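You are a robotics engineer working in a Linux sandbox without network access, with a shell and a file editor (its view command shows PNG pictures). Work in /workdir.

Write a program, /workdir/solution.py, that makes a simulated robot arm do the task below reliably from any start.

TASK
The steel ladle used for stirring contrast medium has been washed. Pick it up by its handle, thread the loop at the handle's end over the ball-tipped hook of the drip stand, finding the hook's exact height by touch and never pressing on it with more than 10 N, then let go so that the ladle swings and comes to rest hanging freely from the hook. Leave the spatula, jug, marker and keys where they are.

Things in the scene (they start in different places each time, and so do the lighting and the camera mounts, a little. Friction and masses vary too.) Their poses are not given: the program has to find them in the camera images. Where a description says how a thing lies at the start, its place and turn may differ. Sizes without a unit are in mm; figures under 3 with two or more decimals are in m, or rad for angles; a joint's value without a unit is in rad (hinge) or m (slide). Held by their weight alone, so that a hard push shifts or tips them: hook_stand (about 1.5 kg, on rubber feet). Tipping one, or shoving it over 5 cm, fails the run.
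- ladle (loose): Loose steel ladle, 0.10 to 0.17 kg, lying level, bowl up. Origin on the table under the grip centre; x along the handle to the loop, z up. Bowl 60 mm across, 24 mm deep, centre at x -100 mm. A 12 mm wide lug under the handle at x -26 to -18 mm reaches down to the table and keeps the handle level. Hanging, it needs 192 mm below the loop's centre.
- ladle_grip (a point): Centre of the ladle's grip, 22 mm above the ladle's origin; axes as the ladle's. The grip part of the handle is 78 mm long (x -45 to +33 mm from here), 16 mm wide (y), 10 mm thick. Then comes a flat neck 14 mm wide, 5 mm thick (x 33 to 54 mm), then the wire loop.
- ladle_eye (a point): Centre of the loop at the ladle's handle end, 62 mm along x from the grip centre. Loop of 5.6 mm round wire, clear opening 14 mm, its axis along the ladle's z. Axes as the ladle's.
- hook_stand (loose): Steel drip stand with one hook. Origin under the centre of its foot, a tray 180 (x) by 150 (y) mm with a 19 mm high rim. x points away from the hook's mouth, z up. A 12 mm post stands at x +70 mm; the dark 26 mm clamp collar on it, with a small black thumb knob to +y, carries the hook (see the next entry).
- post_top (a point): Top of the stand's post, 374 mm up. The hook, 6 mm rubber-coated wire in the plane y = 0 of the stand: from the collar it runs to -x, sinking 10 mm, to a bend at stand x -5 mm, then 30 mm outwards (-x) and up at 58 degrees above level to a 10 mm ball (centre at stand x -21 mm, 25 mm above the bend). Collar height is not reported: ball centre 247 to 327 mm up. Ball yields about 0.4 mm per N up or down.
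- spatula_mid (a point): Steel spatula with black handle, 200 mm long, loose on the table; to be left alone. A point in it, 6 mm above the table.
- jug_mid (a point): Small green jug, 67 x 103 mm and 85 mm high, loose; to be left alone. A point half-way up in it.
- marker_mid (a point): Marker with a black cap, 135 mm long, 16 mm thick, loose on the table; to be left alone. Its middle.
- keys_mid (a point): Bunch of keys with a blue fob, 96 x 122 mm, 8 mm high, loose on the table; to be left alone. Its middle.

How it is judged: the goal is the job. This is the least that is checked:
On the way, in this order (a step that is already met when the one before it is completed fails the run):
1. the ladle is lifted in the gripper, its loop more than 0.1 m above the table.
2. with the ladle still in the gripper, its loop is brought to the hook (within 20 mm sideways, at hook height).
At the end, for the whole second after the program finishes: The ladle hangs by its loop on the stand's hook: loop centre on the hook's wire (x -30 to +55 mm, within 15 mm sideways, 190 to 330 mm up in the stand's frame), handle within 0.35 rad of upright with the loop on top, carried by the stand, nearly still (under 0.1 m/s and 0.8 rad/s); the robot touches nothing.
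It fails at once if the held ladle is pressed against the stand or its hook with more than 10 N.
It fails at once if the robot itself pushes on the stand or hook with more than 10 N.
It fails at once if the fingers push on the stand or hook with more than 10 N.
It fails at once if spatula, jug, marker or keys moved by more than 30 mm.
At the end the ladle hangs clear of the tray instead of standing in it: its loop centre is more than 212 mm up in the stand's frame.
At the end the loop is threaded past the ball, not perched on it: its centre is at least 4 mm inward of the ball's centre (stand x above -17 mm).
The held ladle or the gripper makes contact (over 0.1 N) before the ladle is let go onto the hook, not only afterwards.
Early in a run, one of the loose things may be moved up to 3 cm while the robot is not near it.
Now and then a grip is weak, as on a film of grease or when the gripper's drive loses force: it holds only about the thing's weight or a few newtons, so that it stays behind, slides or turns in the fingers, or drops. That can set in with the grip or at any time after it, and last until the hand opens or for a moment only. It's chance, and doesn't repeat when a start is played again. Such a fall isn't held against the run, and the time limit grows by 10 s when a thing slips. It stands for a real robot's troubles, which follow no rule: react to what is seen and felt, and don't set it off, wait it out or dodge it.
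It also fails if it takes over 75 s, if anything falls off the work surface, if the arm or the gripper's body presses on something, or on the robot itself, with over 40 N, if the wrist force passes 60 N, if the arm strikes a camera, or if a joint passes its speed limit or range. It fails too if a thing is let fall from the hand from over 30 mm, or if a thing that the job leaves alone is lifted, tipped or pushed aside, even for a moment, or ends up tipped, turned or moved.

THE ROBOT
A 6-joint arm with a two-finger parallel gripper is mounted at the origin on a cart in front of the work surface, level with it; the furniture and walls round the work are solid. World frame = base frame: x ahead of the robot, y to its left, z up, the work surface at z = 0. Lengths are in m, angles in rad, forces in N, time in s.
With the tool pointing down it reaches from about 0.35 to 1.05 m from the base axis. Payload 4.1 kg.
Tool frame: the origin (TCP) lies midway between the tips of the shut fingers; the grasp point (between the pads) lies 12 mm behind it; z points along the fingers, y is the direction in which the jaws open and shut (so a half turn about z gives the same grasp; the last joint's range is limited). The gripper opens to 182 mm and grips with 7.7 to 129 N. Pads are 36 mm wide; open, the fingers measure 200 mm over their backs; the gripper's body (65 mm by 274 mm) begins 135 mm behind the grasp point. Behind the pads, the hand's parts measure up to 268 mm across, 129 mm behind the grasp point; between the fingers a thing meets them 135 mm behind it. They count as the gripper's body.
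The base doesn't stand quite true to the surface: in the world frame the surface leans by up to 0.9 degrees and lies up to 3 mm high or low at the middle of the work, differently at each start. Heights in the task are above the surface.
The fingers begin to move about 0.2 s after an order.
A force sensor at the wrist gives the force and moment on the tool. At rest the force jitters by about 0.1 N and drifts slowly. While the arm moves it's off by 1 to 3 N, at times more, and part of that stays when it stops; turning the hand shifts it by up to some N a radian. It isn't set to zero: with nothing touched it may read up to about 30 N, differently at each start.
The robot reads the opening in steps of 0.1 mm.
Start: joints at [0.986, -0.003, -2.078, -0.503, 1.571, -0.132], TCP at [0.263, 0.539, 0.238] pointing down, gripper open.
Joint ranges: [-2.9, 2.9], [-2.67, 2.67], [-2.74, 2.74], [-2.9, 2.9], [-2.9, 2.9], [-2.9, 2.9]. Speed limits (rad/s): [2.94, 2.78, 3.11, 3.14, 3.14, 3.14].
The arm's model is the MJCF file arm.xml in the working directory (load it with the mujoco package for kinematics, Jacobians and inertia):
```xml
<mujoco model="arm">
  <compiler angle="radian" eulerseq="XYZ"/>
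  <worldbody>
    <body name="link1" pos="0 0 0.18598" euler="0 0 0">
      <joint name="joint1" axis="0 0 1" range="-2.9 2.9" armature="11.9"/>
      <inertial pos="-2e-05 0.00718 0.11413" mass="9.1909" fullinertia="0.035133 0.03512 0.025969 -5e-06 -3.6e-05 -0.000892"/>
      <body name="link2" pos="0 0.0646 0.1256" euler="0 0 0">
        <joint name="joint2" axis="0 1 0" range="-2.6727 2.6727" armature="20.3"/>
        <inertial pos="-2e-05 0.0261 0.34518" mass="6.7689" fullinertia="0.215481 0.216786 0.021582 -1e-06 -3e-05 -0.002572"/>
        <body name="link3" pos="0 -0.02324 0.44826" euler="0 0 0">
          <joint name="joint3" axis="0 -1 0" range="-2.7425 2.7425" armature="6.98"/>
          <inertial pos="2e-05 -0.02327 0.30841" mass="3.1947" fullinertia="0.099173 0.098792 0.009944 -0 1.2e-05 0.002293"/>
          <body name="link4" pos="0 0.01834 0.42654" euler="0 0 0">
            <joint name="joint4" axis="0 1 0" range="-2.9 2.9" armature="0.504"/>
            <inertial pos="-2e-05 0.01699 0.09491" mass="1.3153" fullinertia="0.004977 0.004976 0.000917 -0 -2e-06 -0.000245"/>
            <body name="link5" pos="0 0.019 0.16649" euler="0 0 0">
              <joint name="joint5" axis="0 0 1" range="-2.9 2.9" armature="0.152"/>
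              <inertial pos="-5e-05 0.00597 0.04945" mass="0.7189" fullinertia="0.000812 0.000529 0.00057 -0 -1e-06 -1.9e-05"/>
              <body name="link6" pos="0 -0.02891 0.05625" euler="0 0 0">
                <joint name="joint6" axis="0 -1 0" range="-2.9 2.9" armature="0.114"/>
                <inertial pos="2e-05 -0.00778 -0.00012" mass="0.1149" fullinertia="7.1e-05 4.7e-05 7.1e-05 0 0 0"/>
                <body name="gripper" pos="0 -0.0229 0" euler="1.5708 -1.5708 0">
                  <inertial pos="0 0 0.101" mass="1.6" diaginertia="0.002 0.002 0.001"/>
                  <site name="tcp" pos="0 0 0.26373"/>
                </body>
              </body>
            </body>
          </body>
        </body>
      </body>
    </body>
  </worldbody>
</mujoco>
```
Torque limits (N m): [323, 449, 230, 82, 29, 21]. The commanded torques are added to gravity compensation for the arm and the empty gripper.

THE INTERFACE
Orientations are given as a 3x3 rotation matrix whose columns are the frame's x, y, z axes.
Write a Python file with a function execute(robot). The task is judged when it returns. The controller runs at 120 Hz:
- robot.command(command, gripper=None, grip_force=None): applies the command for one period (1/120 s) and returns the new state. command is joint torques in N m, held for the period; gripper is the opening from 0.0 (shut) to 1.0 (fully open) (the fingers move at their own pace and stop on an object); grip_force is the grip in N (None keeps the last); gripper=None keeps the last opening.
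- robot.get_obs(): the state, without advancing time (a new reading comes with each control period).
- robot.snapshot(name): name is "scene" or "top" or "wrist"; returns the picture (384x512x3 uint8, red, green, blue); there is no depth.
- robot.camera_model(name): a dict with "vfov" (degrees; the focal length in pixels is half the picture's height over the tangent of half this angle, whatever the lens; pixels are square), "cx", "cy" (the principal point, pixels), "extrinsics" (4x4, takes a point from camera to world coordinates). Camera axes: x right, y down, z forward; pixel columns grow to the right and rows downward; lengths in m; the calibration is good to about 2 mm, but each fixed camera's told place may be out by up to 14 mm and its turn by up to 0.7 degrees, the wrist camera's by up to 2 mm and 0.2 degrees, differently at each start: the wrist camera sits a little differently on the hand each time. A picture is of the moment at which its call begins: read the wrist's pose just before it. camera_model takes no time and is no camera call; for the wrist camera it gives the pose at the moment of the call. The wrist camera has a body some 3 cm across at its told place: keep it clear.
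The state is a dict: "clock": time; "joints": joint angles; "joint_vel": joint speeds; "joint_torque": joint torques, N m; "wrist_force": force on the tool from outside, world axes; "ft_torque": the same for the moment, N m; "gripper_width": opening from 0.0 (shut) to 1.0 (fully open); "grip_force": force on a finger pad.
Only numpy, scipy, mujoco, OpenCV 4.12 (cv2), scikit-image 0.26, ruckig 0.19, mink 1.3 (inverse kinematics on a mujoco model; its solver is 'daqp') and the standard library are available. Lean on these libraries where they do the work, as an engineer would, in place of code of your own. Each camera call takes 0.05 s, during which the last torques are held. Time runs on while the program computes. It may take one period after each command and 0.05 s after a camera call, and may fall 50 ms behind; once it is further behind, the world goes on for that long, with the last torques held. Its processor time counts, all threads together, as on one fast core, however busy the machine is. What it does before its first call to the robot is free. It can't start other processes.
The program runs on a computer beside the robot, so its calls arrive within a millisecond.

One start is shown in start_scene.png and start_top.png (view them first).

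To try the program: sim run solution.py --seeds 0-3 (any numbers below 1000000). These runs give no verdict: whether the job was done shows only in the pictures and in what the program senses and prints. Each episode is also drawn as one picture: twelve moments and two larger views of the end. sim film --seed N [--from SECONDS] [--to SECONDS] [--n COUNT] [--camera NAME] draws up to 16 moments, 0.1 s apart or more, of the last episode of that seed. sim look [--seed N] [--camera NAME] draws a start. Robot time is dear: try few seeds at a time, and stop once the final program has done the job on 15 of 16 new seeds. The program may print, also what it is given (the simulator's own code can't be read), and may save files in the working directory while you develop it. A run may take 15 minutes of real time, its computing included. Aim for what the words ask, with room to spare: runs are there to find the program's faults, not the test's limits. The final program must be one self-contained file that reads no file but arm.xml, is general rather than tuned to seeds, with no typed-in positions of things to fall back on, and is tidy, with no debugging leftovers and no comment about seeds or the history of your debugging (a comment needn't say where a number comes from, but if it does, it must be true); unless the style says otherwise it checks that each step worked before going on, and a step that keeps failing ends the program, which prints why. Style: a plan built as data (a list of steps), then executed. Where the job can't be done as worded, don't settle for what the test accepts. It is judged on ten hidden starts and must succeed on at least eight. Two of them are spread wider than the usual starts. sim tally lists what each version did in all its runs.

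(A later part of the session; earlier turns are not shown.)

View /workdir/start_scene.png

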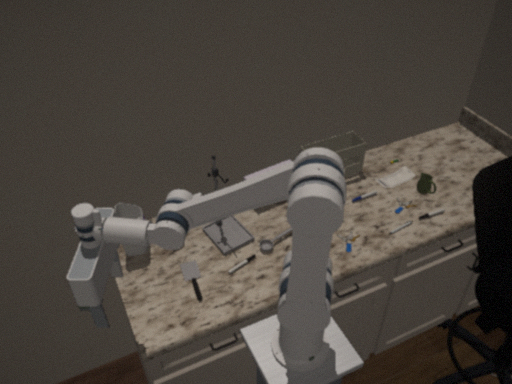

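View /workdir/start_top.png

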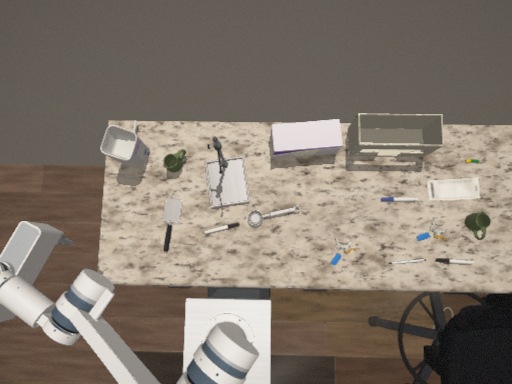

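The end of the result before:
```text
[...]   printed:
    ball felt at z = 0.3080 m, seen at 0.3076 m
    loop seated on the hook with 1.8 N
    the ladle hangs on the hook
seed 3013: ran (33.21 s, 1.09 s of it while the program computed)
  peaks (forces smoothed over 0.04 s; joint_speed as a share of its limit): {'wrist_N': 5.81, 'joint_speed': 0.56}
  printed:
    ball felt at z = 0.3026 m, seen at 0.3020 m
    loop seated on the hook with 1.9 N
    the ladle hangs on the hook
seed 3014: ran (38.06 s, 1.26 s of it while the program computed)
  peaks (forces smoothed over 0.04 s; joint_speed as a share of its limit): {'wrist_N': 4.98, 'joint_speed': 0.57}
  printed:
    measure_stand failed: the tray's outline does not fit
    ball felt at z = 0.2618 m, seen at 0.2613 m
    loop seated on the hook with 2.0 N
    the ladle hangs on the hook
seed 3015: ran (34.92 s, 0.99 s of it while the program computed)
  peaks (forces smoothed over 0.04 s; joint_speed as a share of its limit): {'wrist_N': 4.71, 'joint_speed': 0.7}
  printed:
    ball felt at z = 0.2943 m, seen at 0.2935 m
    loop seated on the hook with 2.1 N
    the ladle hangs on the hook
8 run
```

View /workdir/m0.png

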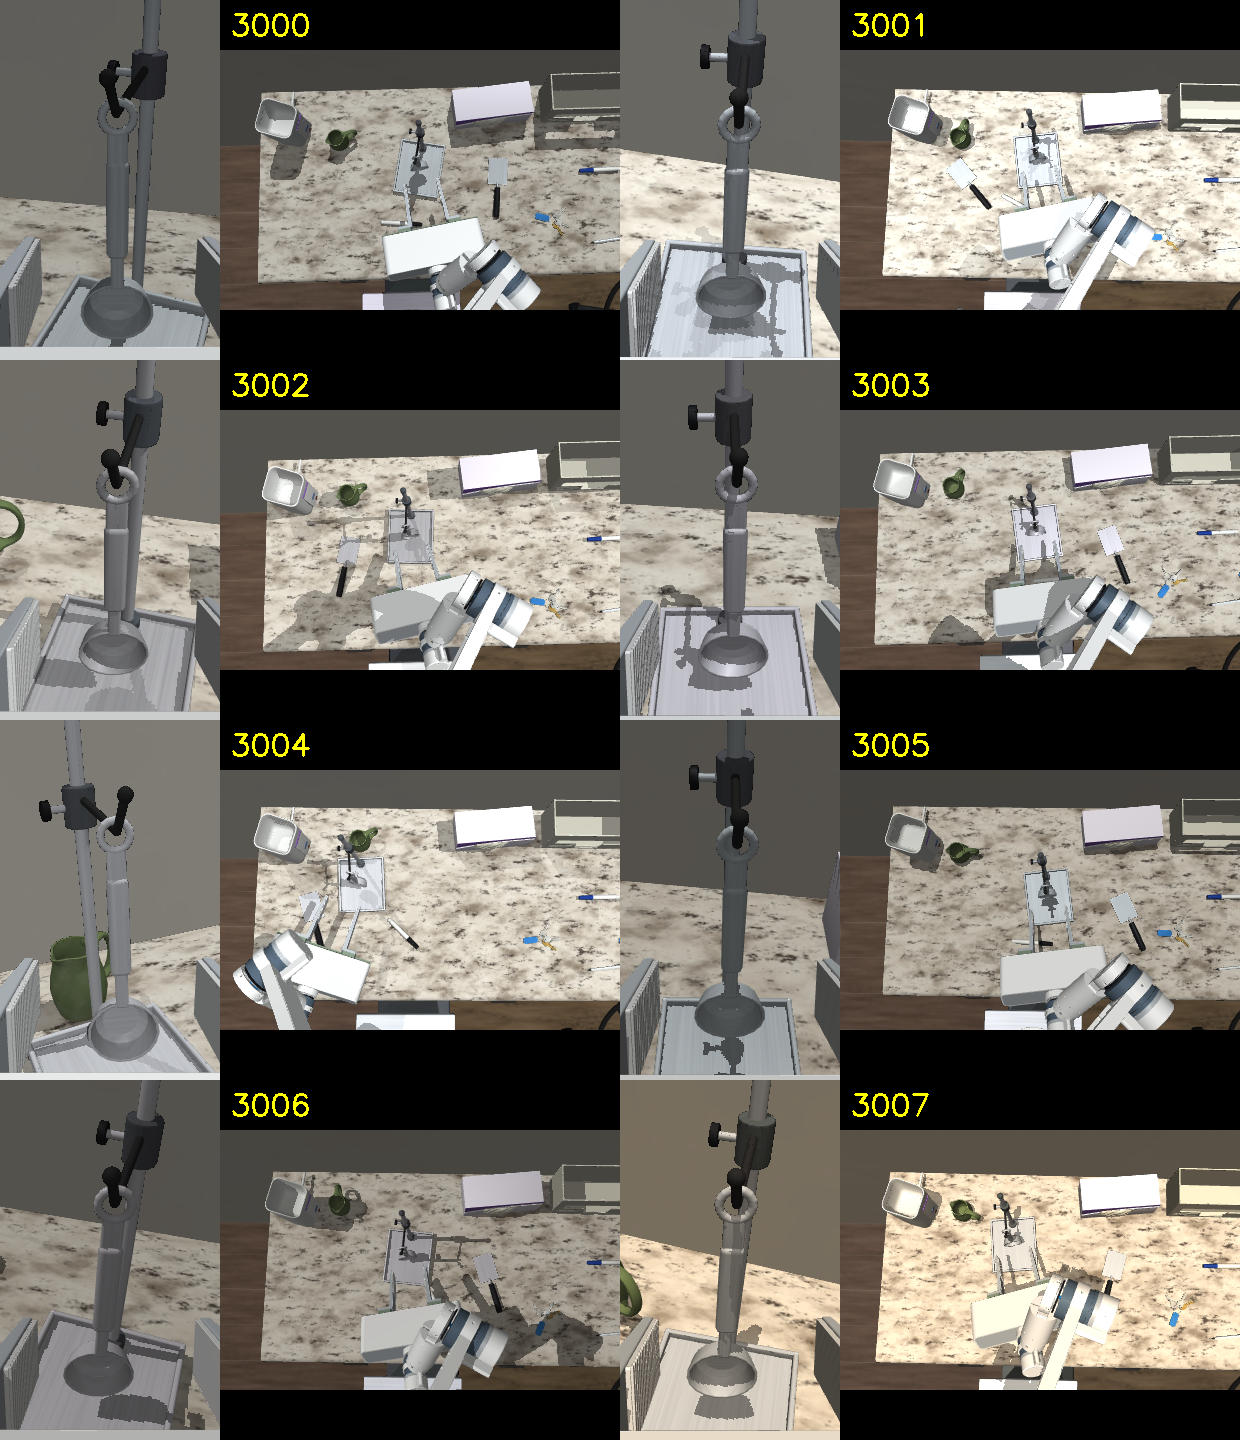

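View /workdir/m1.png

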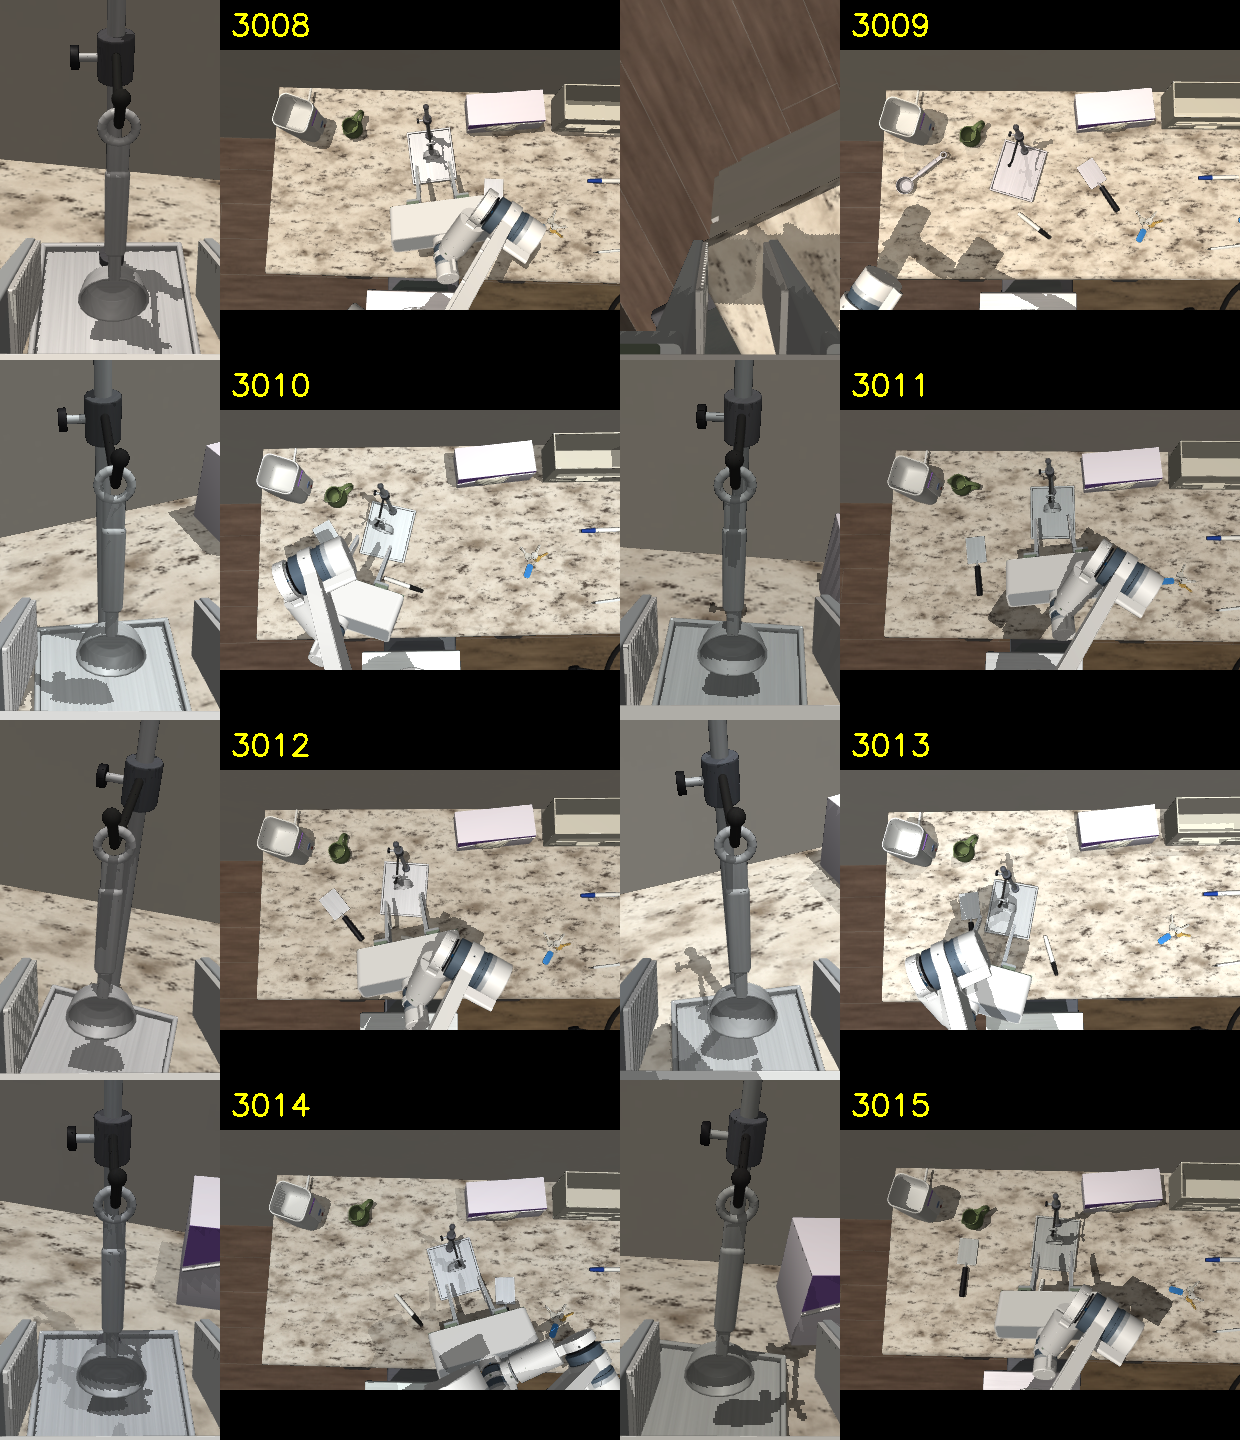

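```bash
cd /workdir && sim tally | tail -40; wc -l solution.py; python -c "import ast;ast.parse(open('solution.py').read());print('parses')"; grep -n -i -E "seed|debug|trace\(|open\(|imwrite|np\.save" solution.py; grep -n -E "^(import|from) " solution.py
```

```text
versions 1-5: 14 runs
version 6, dev/cur.py: 5 runs, on seeds 4-8; peak wrist force 15 N, highest fall 98 mm, largest shift of a thing to be left alone 0 mm
version 7, dev/cur.py: 5 runs, on seeds 4-8; peak wrist force 14 N, highest fall 182 mm, largest shift of a thing to be left alone 147 mm
version 8, dev/cur.py: 3 runs, on seeds 24-25,28; peak wrist force 5 N, highest fall 0 mm, largest shift of a thing to be left alone 0 mm
version 9, dev/cur.py: 1 runs, on seeds 23; peak wrist force 5 N, highest fall 79 mm, largest shift of a thing to be left alone 0 mm
version 10, solution.py: 8 runs, on seeds 1000-1007; peak wrist force 8 N, highest fall 0 mm, largest shift of a thing to be left alone 0 mm
version 11, dev/cur.py: 1 runs, on seeds 1004; peak wrist force 6 N, highest fall 0 mm, largest shift of a thing to be left alone 0 mm
version 12, dev/cur.py: 1 runs, on seeds 1004; peak wrist force 6 N, highest fall 0 mm, largest shift of a thing to be left alone 0 mm
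version 13, solution.py: 8 runs, on seeds 2000-2007; peak wrist force 29 N, highest fall 0 mm, largest shift of a thing to be left alone 0 mm
version 14, dev/cur.py: 2 runs, on seeds 2001-2002; peak wrist force 29 N, highest fall 0 mm, largest shift of a thing to be left alone 0 mm
version 15, dev/cur.py: 1 runs, on seeds 2001; peak wrist force 6 N, highest fall 0 mm, largest shift of a thing to be left alone 0 mm
version 16, solution.py as it stands: 16 runs, on seeds 3000-3015; peak wrist force 9 N, highest fall 0 mm, largest shift of a thing to be left alone 0 mm
version 17, dev/cur.py: 3 runs, on seeds 3000,3002,3004; peak wrist force 5 N, highest fall 0 mm, largest shift of a thing to be left alone 0 mm
1115 solution.py
parses
230:    def trace(self, q, poses):
408:        path = self.kinematics.trace(self.joints, poses)
747:            path = None if last is None else kinematics.trace(last, tools[-2::-1])
761:                path = None if q is None else kinematics.trace(q, poses)
1036:            higher = self.kinematics.trace(joints, [pose((HOVER + 0.08) * Z) @ self.grasp])
9:from collections import Counter, namedtuple
10:from dataclasses import dataclass
11:from itertools import islice, product
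13:import cv2
14:import mink
15:import mujoco
16:import numpy as np
17:import ruckig
18:from scipy.interpolate import CubicSpline
19:from scipy.ndimage import map_coordinates
20:from scipy.optimize import least_squares
21:from scipy.spatial.transform import Rotation
```

```bash
cd /workdir && sim tally --help 2>&1 | head -20; ls -lt --time-style=full-iso . data dev | head -120; cat dev/inj.py
```

```text
usage: sim tally [-h] [program]

positional arguments:
  program

options:
  -h, --help  show this help message and exit
.:
total 11588
-rw-r--r-- 1 agent agent 1836228 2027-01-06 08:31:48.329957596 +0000 m1.png
-rw-r--r-- 1 agent agent 1809958 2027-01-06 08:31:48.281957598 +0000 m0.png
drwxr-xr-x 2 agent agent    4096 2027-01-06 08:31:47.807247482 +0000 pics
drwxr-xr-x 2 agent agent    4096 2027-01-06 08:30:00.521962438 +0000 data
drwxr-xr-x 2 agent agent    4096 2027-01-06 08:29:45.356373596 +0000 dev
-rw-r--r-- 1 agent agent   52483 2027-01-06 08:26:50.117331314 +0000 solution.py
-rw-r--r-- 1 agent agent 1968116 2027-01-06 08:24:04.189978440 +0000 m.png
-rw-r--r-- 1 agent agent 1710069 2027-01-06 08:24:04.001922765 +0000 m2.png
drwxr-xr-x 2 agent agent    4096 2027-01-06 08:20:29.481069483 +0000 src
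-rw-r--r-- 1 agent agent 1953416 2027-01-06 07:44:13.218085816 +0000 m_scene.png
-rw-r--r-- 1 agent agent 1872408 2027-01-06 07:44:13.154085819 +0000 m_top.png
-rw-r--r-- 1 agent agent    2097 1970-01-01 00:00:00.000000000 +0000 arm.xml
-rw-r--r-- 1 agent agent  322172 1970-01-01 00:00:00.000000000 +0000 start_scene.png
-rw-r--r-- 1 agent agent  306375 1970-01-01 00:00:00.000000000 +0000 start_top.png

data:
total 388892
-rw-r--r-- 1 agent agent  1910602 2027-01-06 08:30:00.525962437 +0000 run_2242005.pkl
-rw-r--r-- 1 agent agent  1923769 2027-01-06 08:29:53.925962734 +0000 run_2241939.pkl
-rw-r--r-- 1 agent agent  1933174 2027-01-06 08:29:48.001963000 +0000 run_2241879.pkl
-rw-r--r-- 1 agent agent 11908952 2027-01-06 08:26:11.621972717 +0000 run_2239715.pkl
-rw-r--r-- 1 agent agent 11951560 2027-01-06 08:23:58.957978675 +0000 run_2238388.pkl
-rw-r--r-- 1 agent agent  7855766 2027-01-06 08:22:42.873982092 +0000 run_2237628.pkl
-rw-r--r-- 1 agent agent 12250526 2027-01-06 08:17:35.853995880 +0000 run_2234557.pkl
-rw-r--r-- 1 agent agent  7700279 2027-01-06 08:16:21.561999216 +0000 run_2233815.pkl
-rw-r--r-- 1 agent agent 13406529 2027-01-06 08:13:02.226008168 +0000 run_2231821.pkl
-rw-r--r-- 1 agent agent 11993843 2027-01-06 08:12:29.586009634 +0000 run_2231495.pkl
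-rw-r--r-- 1 agent agent 11974719 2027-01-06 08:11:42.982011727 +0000 run_2231028.pkl
-rw-r--r-- 1 agent agent 13880252 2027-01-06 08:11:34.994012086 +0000 run_2230948.pkl
-rw-r--r-- 1 agent agent 14817735 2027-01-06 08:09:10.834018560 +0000 run_2229506.pkl
-rw-r--r-- 1 agent agent 17066396 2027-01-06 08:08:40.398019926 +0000 run_2229202.pkl
-rw-r--r-- 1 agent agent 16219804 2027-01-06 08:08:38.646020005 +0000 run_2229183.pkl
-rw-r--r-- 1 agent agent 15233333 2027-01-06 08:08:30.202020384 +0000 run_2229100.pkl
-rw-r--r-- 1 agent agent  7725194 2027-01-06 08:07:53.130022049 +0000 run_2228730.pkl
-rw-r--r-- 1 agent agent 17660292 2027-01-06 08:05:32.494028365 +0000 run_2227322.pkl
-rw-r--r-- 1 agent agent 16228417 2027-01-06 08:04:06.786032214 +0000 run_2226466.pkl
-rw-r--r-- 1 agent agent 14438575 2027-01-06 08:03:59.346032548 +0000 run_2226392.pkl
-rw-r--r-- 1 agent agent 13327053 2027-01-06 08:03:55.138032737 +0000 run_2226350.pkl
-rw-r--r-- 1 agent agent  8991910 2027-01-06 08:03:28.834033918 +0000 run_2226087.pkl
-rw-r--r-- 1 agent agent 11361984 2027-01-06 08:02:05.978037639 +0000 run_2225258.pkl
-rw-r--r-- 1 agent agent 11330963 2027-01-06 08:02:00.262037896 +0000 run_2225201.pkl
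-rw-r--r-- 1 agent agent 12135563 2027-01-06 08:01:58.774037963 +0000 run_2225186.pkl
-rw-r--r-- 1 agent agent 11375153 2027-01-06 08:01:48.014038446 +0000 run_2225078.pkl
-rw-r--r-- 1 agent agent 12254980 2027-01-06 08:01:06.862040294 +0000 run_2224666.pkl
-rw-r--r-- 1 agent agent 11329377 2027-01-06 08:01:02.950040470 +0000 run_2224628.pkl
-rw-r--r-- 1 agent agent 11353207 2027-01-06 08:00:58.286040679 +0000 run_2224581.pkl
-rw-r--r-- 1 agent agent 11333788 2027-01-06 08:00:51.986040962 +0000 run_2224518.pkl
-rw-r--r-- 1 agent agent  9176302 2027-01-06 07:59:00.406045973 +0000 run_2222792.pkl
-rw-r--r-- 1 agent agent 10511749 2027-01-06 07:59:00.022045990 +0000 run_2223047.pkl
-rw-r--r-- 1 agent agent  9168778 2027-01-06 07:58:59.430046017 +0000 run_2222817.pkl
-rw-r--r-- 1 agent agent  5330033 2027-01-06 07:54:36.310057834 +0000 run_2220762.pkl
-rw-r--r-- 1 agent agent 16566635 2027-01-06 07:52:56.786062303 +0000 run_2219765.pkl
-rw-r--r-- 1 agent agent  4528761 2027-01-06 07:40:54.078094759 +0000 p1.pkl

dev:
total 168
-rw-r--r-- 1 agent agent 55330 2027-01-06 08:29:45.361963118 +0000 cur.py
-rw-r--r-- 1 agent agent   497 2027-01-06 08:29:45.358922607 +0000 p3.py
-rw-r--r-- 1 agent agent  1913 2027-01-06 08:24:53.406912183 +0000 t3b.py
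-rw-r--r-- 1 agent agent  1889 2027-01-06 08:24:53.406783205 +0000 t3.py
-rw-r--r-- 1 agent agent  1459 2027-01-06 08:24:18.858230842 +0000 t13.py
-rw-r--r-- 1 agent agent   676 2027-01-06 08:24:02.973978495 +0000 t12.py
-rw-r--r-- 1 agent agent  1021 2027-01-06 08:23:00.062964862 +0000 t11.py
-rw-r--r-- 1 agent agent   602 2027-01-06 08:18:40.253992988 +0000 t10.py
-rw-r--r-- 1 agent agent    30 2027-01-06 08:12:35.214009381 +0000 faults.json
-rw-r--r-- 1 agent agent   653 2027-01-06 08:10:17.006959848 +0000 t9.py
-rw-r--r-- 1 agent agent  1467 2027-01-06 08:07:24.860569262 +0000 wrap.py
-rw-r--r-- 1 agent agent   994 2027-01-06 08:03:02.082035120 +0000 inj.py
-rw-r--r-- 1 agent agent  1385 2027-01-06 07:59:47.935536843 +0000 t8.py
-rw-r--r-- 1 agent agent   427 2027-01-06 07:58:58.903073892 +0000 rec.py
-rw-r--r-- 1 agent agent   925 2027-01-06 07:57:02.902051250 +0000 t7.py
-rw-r--r-- 1 agent agent   385 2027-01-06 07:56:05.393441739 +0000 t6.py
-rw-r--r-- 1 agent agent   448 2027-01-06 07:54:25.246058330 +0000 p2.py
-rw-r--r-- 1 agent agent  1848 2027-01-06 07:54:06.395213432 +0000 t5.py
-rw-r--r-- 1 agent agent   523 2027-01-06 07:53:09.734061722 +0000 log.py
-rw-r--r-- 1 agent agent   434 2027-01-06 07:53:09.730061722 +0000 show.py
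-rw-r--r-- 1 agent agent   160 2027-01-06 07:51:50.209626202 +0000 ed.py
-rw-r--r-- 1 agent agent   936 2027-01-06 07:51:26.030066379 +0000 t4.py
-rw-r--r-- 1 agent agent  1447 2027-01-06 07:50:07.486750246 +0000 t2.py
-rw-r--r-- 1 agent agent    60 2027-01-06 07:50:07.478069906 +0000 build.sh
-rw-r--r-- 1 agent agent  1425 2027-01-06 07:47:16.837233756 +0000 t1.py
-rw-r--r-- 1 agent agent  1208 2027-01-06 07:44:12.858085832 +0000 a3.py
-rw-r--r-- 1 agent agent  1460 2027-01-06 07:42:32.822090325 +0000 a2.py
-rw-r--r-- 1 agent agent   436 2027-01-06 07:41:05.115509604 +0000 a1.py
-rw-r--r-- 1 agent agent  2436 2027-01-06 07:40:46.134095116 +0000 probe1.py

# fault injection: (step, delay, duration, opening in mm)
import json
_faults=json.load(open('dev/faults.json'))
_cur={'t':None,'last':(None,None),'on':False,'done':False,'f':None}
_tr0=trace
def trace(tag,**k):
    if tag=='tray' and _cur['f'] is None:
        _cur['f']=_faults.get('%.3f'%k['contrast']) or _faults['*'];print('FAULT',_cur['f'])
    if _cur['f'] and tag==_cur['f'][0] and _cur['t'] is None: _cur['t']=_R[0].r.get_obs()['clock']+_cur['f'][1]
    _tr0(tag,**k)
_c0=_Rec.command
def _cmd(s,t,**k):
    now=s.r.get_obs()['clock']
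    if k.get('gripper') is not None:
        _cur['last']=(k['gripper'],k.get('grip_force'))
        if _cur['on'] and k['gripper']>0: _cur['on']=False;_cur['done']=True
    if _cur['t'] and not _cur['done'] and now>=_cur['t']:
        if now<_cur['t']+_cur['f'][2]: k=dict(gripper=_cur['f'][3]/182);_cur['on']=True
        else: k=dict(gripper=_cur['last'][0],grip_force=_cur['last'][1]);_cur['done']=True
    return _c0(s,t,**k)
_Rec.command=_cmd
```

```bash
cd /workdir && ls -l --time-style=full-iso pics | head -70; for s in 4 5 6 7 8; do sim film --seed $s --n 4 --camera top 2>&1 | tail -2; done
```

```text
total 60660
-rw-r--r-- 1 agent agent  683727 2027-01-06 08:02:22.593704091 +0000 film_14_10.png
-rw-r--r-- 1 agent agent  707420 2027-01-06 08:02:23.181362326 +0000 film_14_11.png
-rw-r--r-- 1 agent agent  702752 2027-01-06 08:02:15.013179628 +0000 film_14_4.png
-rw-r--r-- 1 agent agent  786822 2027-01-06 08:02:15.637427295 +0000 film_14_5.png
-rw-r--r-- 1 agent agent  748413 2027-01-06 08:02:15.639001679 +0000 film_14_6.png
-rw-r--r-- 1 agent agent  745389 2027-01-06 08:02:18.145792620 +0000 film_14_7.png
-rw-r--r-- 1 agent agent  710230 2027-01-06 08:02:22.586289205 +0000 film_14_8.png
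-rw-r--r-- 1 agent agent  777726 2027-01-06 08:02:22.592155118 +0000 film_14_9.png
-rw-r--r-- 1 agent agent  730958 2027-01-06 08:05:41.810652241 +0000 film_19_4.png
-rw-r--r-- 1 agent agent  701079 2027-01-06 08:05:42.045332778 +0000 film_19_5.png
-rw-r--r-- 1 agent agent  827776 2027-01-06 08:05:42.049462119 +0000 film_19_6.png
-rw-r--r-- 1 agent agent  757069 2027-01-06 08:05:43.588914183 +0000 film_19_7.png
-rw-r--r-- 1 agent agent  791575 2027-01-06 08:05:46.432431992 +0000 film_19_8.png
-rw-r--r-- 1 agent agent  766539 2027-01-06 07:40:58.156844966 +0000 film_1_0.png
-rw-r--r-- 1 agent agent  752162 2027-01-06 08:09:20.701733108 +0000 film_24_4.png
-rw-r--r-- 1 agent agent  703759 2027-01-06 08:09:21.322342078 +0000 film_24_5.png
-rw-r--r-- 1 agent agent  824121 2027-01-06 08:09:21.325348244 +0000 film_24_6.png
-rw-r--r-- 1 agent agent  762670 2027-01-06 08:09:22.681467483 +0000 film_24_7.png
-rw-r--r-- 1 agent agent  729819 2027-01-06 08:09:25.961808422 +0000 film_24_8.png
-rw-r--r-- 1 agent agent  713116 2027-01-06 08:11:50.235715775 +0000 film_26_24.png
-rw-r--r-- 1 agent agent  777491 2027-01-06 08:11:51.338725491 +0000 film_26_25.png
-rw-r--r-- 1 agent agent  721853 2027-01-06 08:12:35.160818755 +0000 film_27_28.png
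-rw-r--r-- 1 agent agent  801863 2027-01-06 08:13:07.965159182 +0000 film_28_23.png
-rw-r--r-- 1 agent agent  668034 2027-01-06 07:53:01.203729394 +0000 film_2_0.png
-rw-r--r-- 1 agent agent  762818 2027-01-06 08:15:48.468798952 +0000 film_36_1000.png
-rw-r--r-- 1 agent agent  769220 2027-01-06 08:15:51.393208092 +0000 film_36_1001.png
-rw-r--r-- 1 agent agent  663266 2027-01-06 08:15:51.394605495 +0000 film_36_1002.png
-rw-r--r-- 1 agent agent  702890 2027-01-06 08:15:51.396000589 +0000 film_36_1003.png
-rw-r--r-- 1 agent agent  741233 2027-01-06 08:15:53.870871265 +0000 film_36_1004.png
-rw-r--r-- 1 agent agent  631480 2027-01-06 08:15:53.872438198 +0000 film_36_1005.png
-rw-r--r-- 1 agent agent  733029 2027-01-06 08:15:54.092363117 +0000 film_36_1006.png
-rw-r--r-- 1 agent agent  701065 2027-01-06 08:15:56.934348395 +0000 film_36_1007.png
-rw-r--r-- 1 agent agent  739560 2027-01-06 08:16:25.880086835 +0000 film_37_1004.png
-rw-r--r-- 1 agent agent  572678 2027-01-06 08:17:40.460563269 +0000 film_38_1004.png
-rw-r--r-- 1 agent agent  709390 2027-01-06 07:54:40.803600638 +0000 film_3_0.png
-rw-r--r-- 1 agent agent  662700 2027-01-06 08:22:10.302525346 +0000 film_46_2000.png
-rw-r--r-- 1 agent agent  719931 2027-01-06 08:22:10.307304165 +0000 film_46_2001.png
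-rw-r--r-- 1 agent agent  759679 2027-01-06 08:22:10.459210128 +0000 film_46_2002.png
-rw-r--r-- 1 agent agent  710063 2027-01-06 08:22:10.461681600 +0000 film_46_2003.png
-rw-r--r-- 1 agent agent  641735 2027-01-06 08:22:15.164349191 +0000 film_46_2004.png
-rw-r--r-- 1 agent agent  747273 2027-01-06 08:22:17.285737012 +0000 film_46_2005.png
-rw-r--r-- 1 agent agent  698418 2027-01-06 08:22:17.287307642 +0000 film_46_2006.png
-rw-r--r-- 1 agent agent  720892 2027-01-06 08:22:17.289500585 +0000 film_46_2007.png
-rw-r--r-- 1 agent agent  720119 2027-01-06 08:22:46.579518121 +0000 film_47_2001.png
-rw-r--r-- 1 agent agent  657083 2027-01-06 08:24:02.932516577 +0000 film_48_2002.png
-rw-r--r-- 1 agent agent  655365 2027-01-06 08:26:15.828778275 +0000 film_49_2001.png
-rw-r--r-- 1 agent agent  678467 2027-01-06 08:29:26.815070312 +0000 film_57_3000.png
-rw-r--r-- 1 agent agent  741543 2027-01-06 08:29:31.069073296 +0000 film_57_3001.png
-rw-r--r-- 1 agent agent  750994 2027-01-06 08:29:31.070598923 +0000 film_57_3002.png
-rw-r--r-- 1 agent agent  732286 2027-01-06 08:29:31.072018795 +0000 film_57_3003.png
-rw-r--r-- 1 agent agent  691183 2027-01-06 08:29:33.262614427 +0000 film_57_3004.png
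-rw-r--r-- 1 agent agent  678637 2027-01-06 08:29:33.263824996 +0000 film_57_3005.png
-rw-r--r-- 1 agent agent  694736 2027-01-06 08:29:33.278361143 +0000 film_57_3006.png
-rw-r--r-- 1 agent agent  731045 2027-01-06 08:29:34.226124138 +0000 film_57_3007.png
-rw-r--r-- 1 agent agent  824570 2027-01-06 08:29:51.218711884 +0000 film_58_3000.png
-rw-r--r-- 1 agent agent  854326 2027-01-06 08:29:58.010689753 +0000 film_59_3002.png
-rw-r--r-- 1 agent agent  839657 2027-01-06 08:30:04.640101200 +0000 film_60_3004.png
-rw-r--r-- 1 agent agent  713999 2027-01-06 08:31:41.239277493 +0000 film_68_3008.png
-rw-r--r-- 1 agent agent  784302 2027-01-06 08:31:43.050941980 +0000 film_68_3009.png
-rw-r--r-- 1 agent agent  732840 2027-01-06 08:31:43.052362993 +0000 film_68_3010.png
-rw-r--r-- 1 agent agent  649699 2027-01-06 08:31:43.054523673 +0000 film_68_3011.png
-rw-r--r-- 1 agent agent  697806 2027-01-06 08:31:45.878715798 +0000 film_68_3012.png
-rw-r--r-- 1 agent agent  779663 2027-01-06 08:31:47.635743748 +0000 film_68_3013.png
-rw-r--r-- 1 agent agent  779010 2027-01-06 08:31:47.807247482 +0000 film_68_3014.png
-rw-r--r-- 1 agent agent  662943 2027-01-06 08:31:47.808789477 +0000 film_68_3015.png
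-rw-r--r-- 1 agent agent  681052 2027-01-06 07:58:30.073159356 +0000 film_6_1.png
-rw-r--r-- 1 agent agent  800722 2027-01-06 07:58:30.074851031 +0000 film_6_2.png
-rw-r--r-- 1 agent agent  667290 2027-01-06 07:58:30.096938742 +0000 film_6_3.png
-rw-r--r-- 1 agent agent  311009 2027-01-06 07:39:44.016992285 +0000 look_1.png
picture: /workdir/pics/part_4_4.png
picture: /workdir/pics/part_5_5.png
picture: /workdir/pics/part_6_6.png
picture: /workdir/pics/part_7_7.png
picture: /workdir/pics/part_8_8.png
```

```bash
cd /workdir && python -c "
import cv2,numpy as np
ims=[cv2.imread(f'pics/part_{s}_{s}.png') for s in range(4,9)]
print([i.shape for i in ims])
w=1600
ims=[cv2.resize(i,(w,int(i.shape[0]*w/i.shape[1]))) for i in ims]
cv2.imwrite('m.png',np.vstack(ims))"
```

View /workdir/m.png

```text
[(900, 1200, 3), (900, 1200, 3), (900, 1200, 3), (900, 1200, 3), (900, 1200, 3)]
```

```text
read_image /workdir/m.png failed: ret.returncode=1, ret.stderr=b'convert: the picture is 1600x6000 pixels; each side may be at most 4096\n'
```

```bash
cd /workdir && python -c "
import cv2,numpy as np
ims=[cv2.resize(cv2.imread(f'pics/part_{s}_{s}.png'),(900,675)) for s in range(4,9)]
ims.append(np.zeros_like(ims[0]))
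cv2.imwrite('m.png',np.vstack([np.hstack(ims[i:i+2]) for i in (0,2,4)]))"
```

View /workdir/m.png

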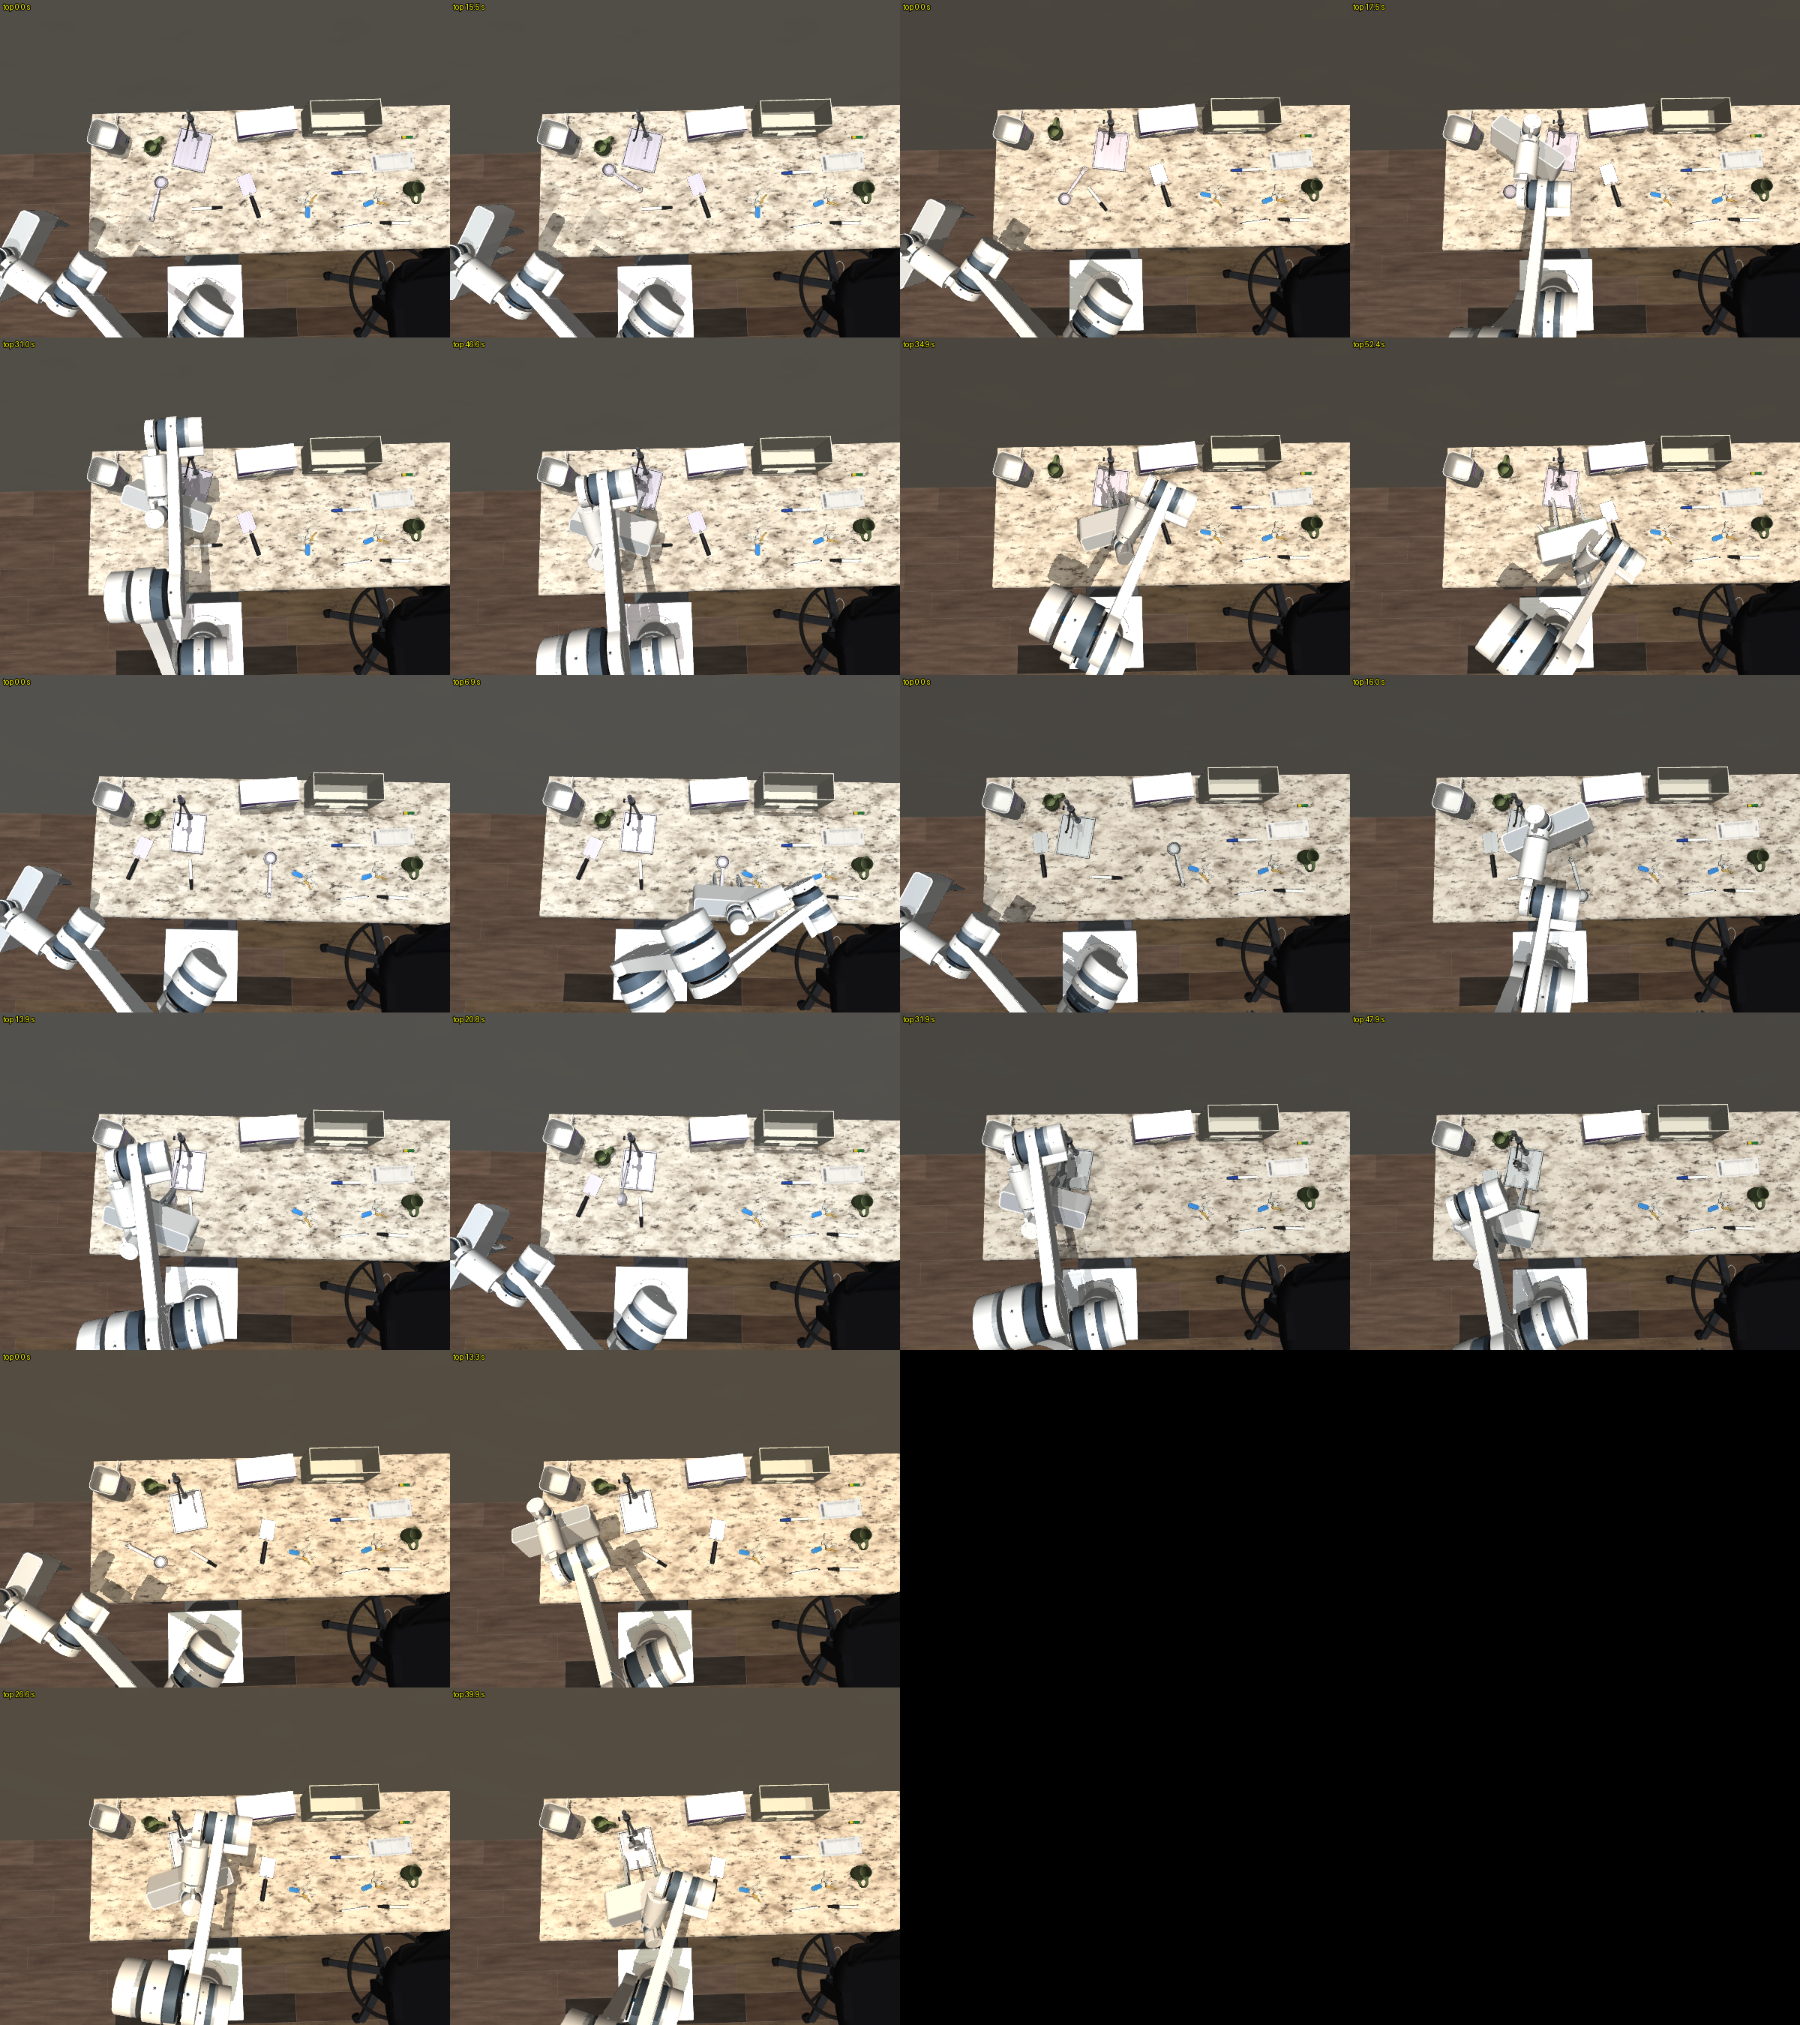

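```bash
cd /workdir && for s in 4 5 7; do sim film --seed $s --n 9 --camera scene 2>&1 | tail -1; done; ls -t pics | head -3; python -c "
import cv2,numpy as np,glob,os
fs=sorted(glob.glob('pics/part_*'),key=os.path.getmtime)[-3:]
print(fs)
ims=[cv2.resize(cv2.imread(f),(1500,1125)) for f in fs]
cv2.imwrite('m.png',np.vstack(ims))"
```

View /workdir/m.png

```text
picture: /workdir/pics/part_9_4.png
picture: /workdir/pics/part_10_5.png
picture: /workdir/pics/part_11_7.png
part_11_7.png
part_10_5.png
part_9_4.png
['pics/part_9_4.png', 'pics/part_10_5.png', 'pics/part_11_7.png']
```

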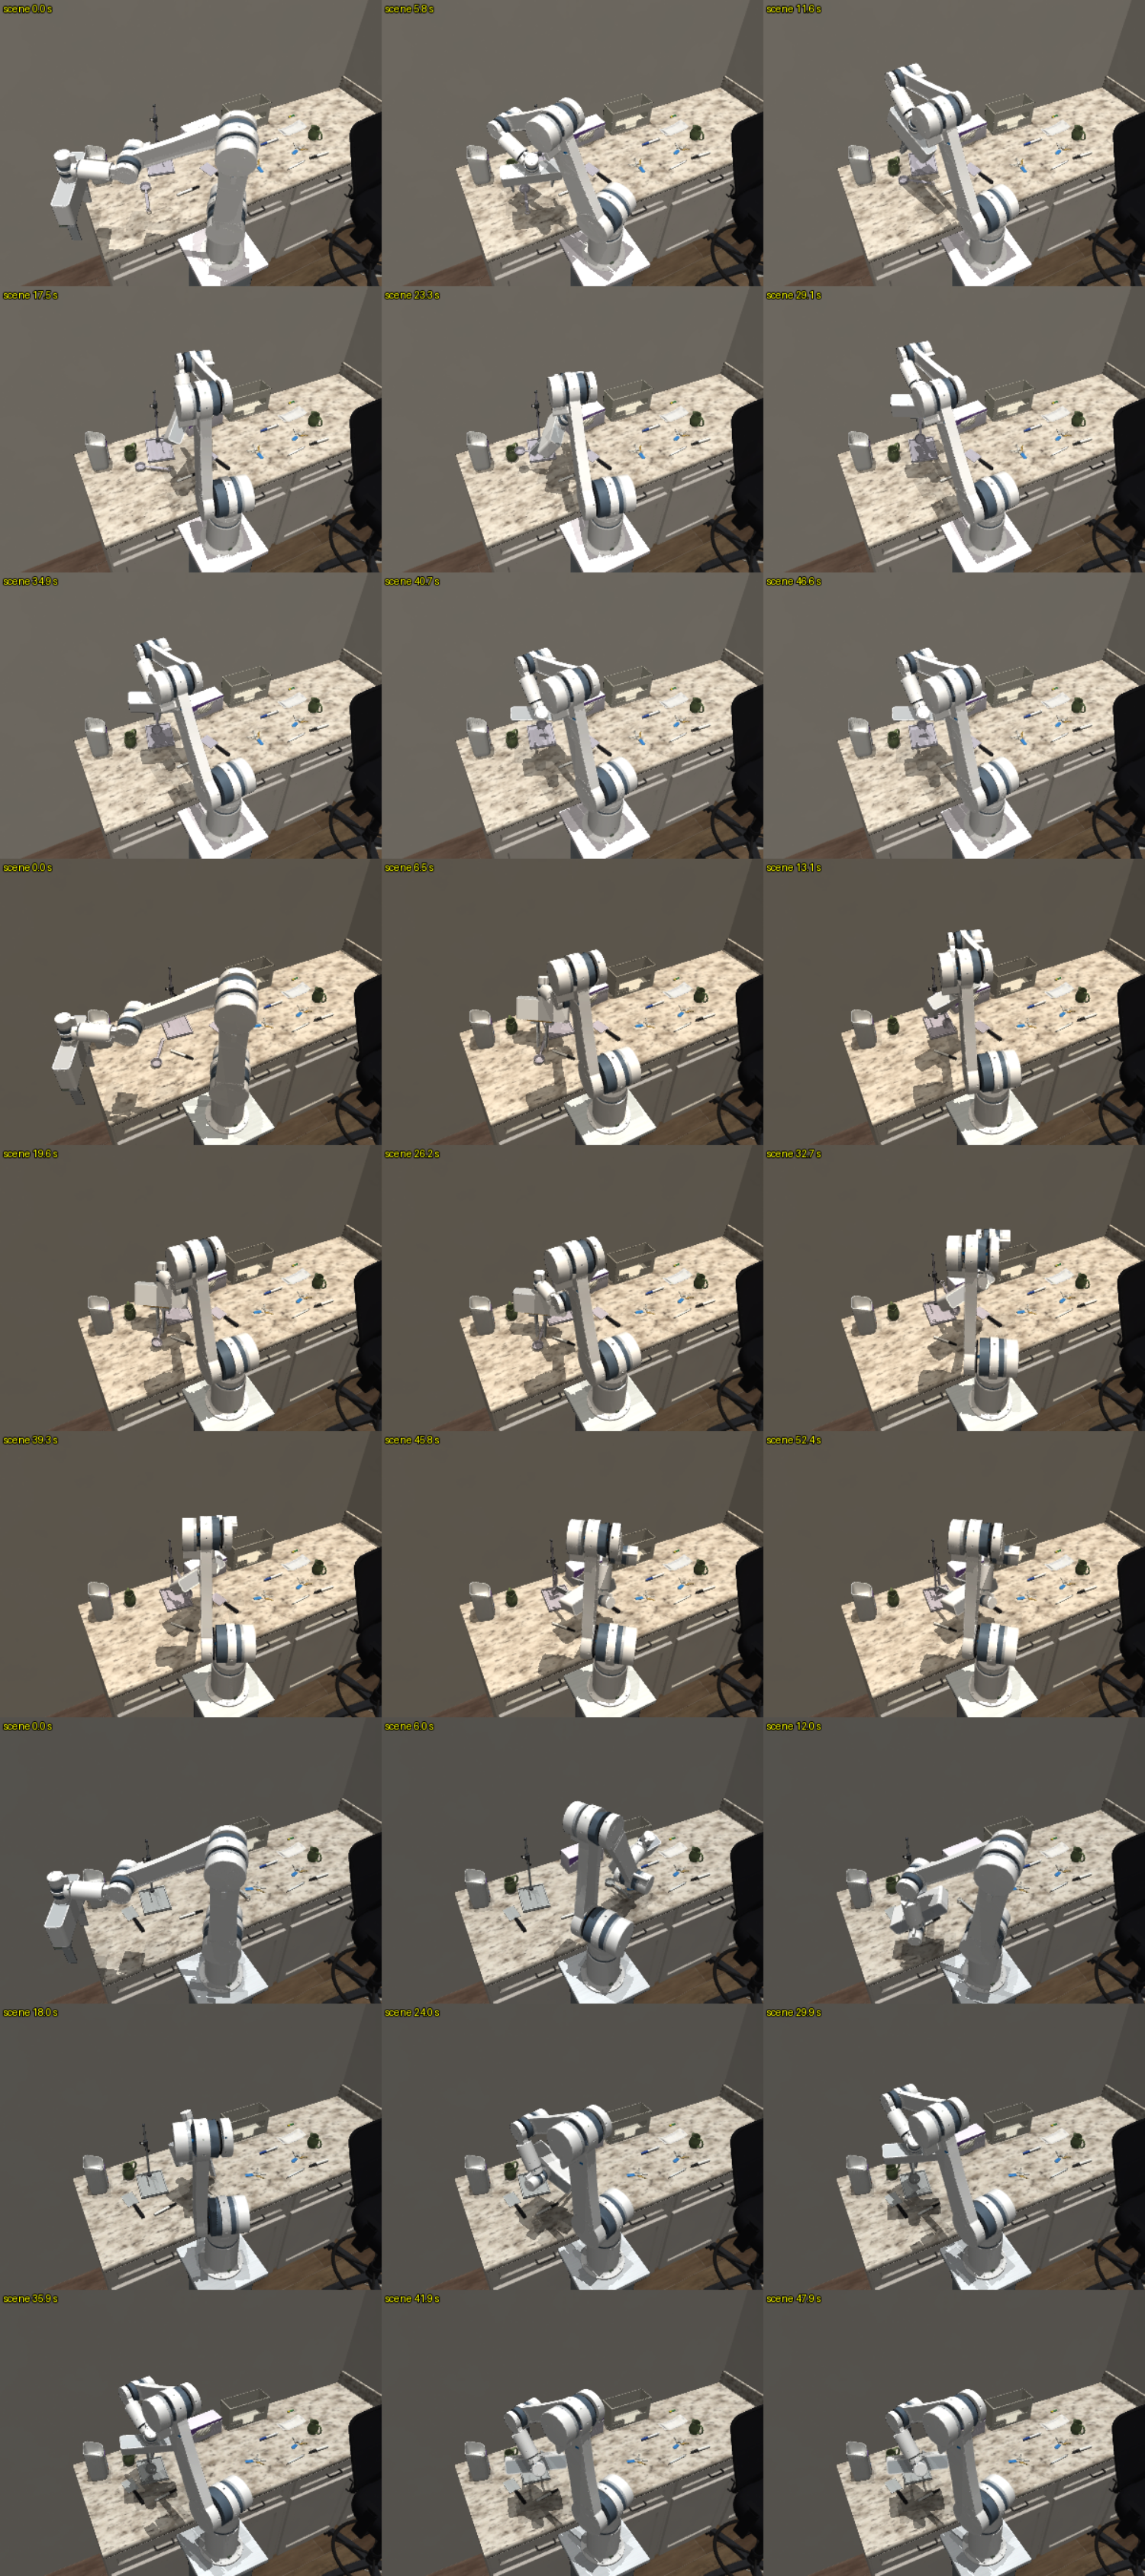

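```bash
cd /workdir && sim film --seed 7 --from 8 --to 14 --n 16 --camera scene | tail -1; cp $(ls -t pics/part_* | head -1) m.png
```

View /workdir/m.png

```text
picture: /workdir/pics/part_12_7.png
```

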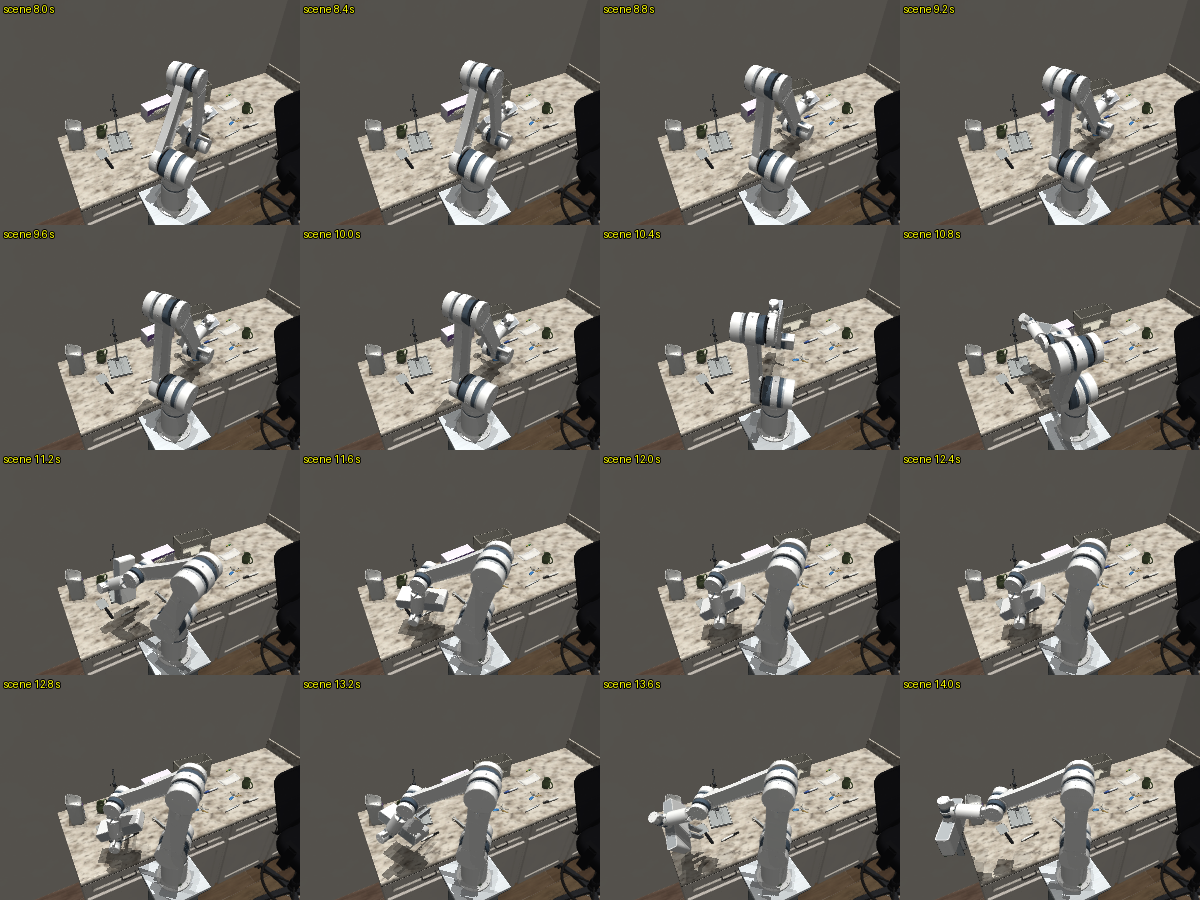

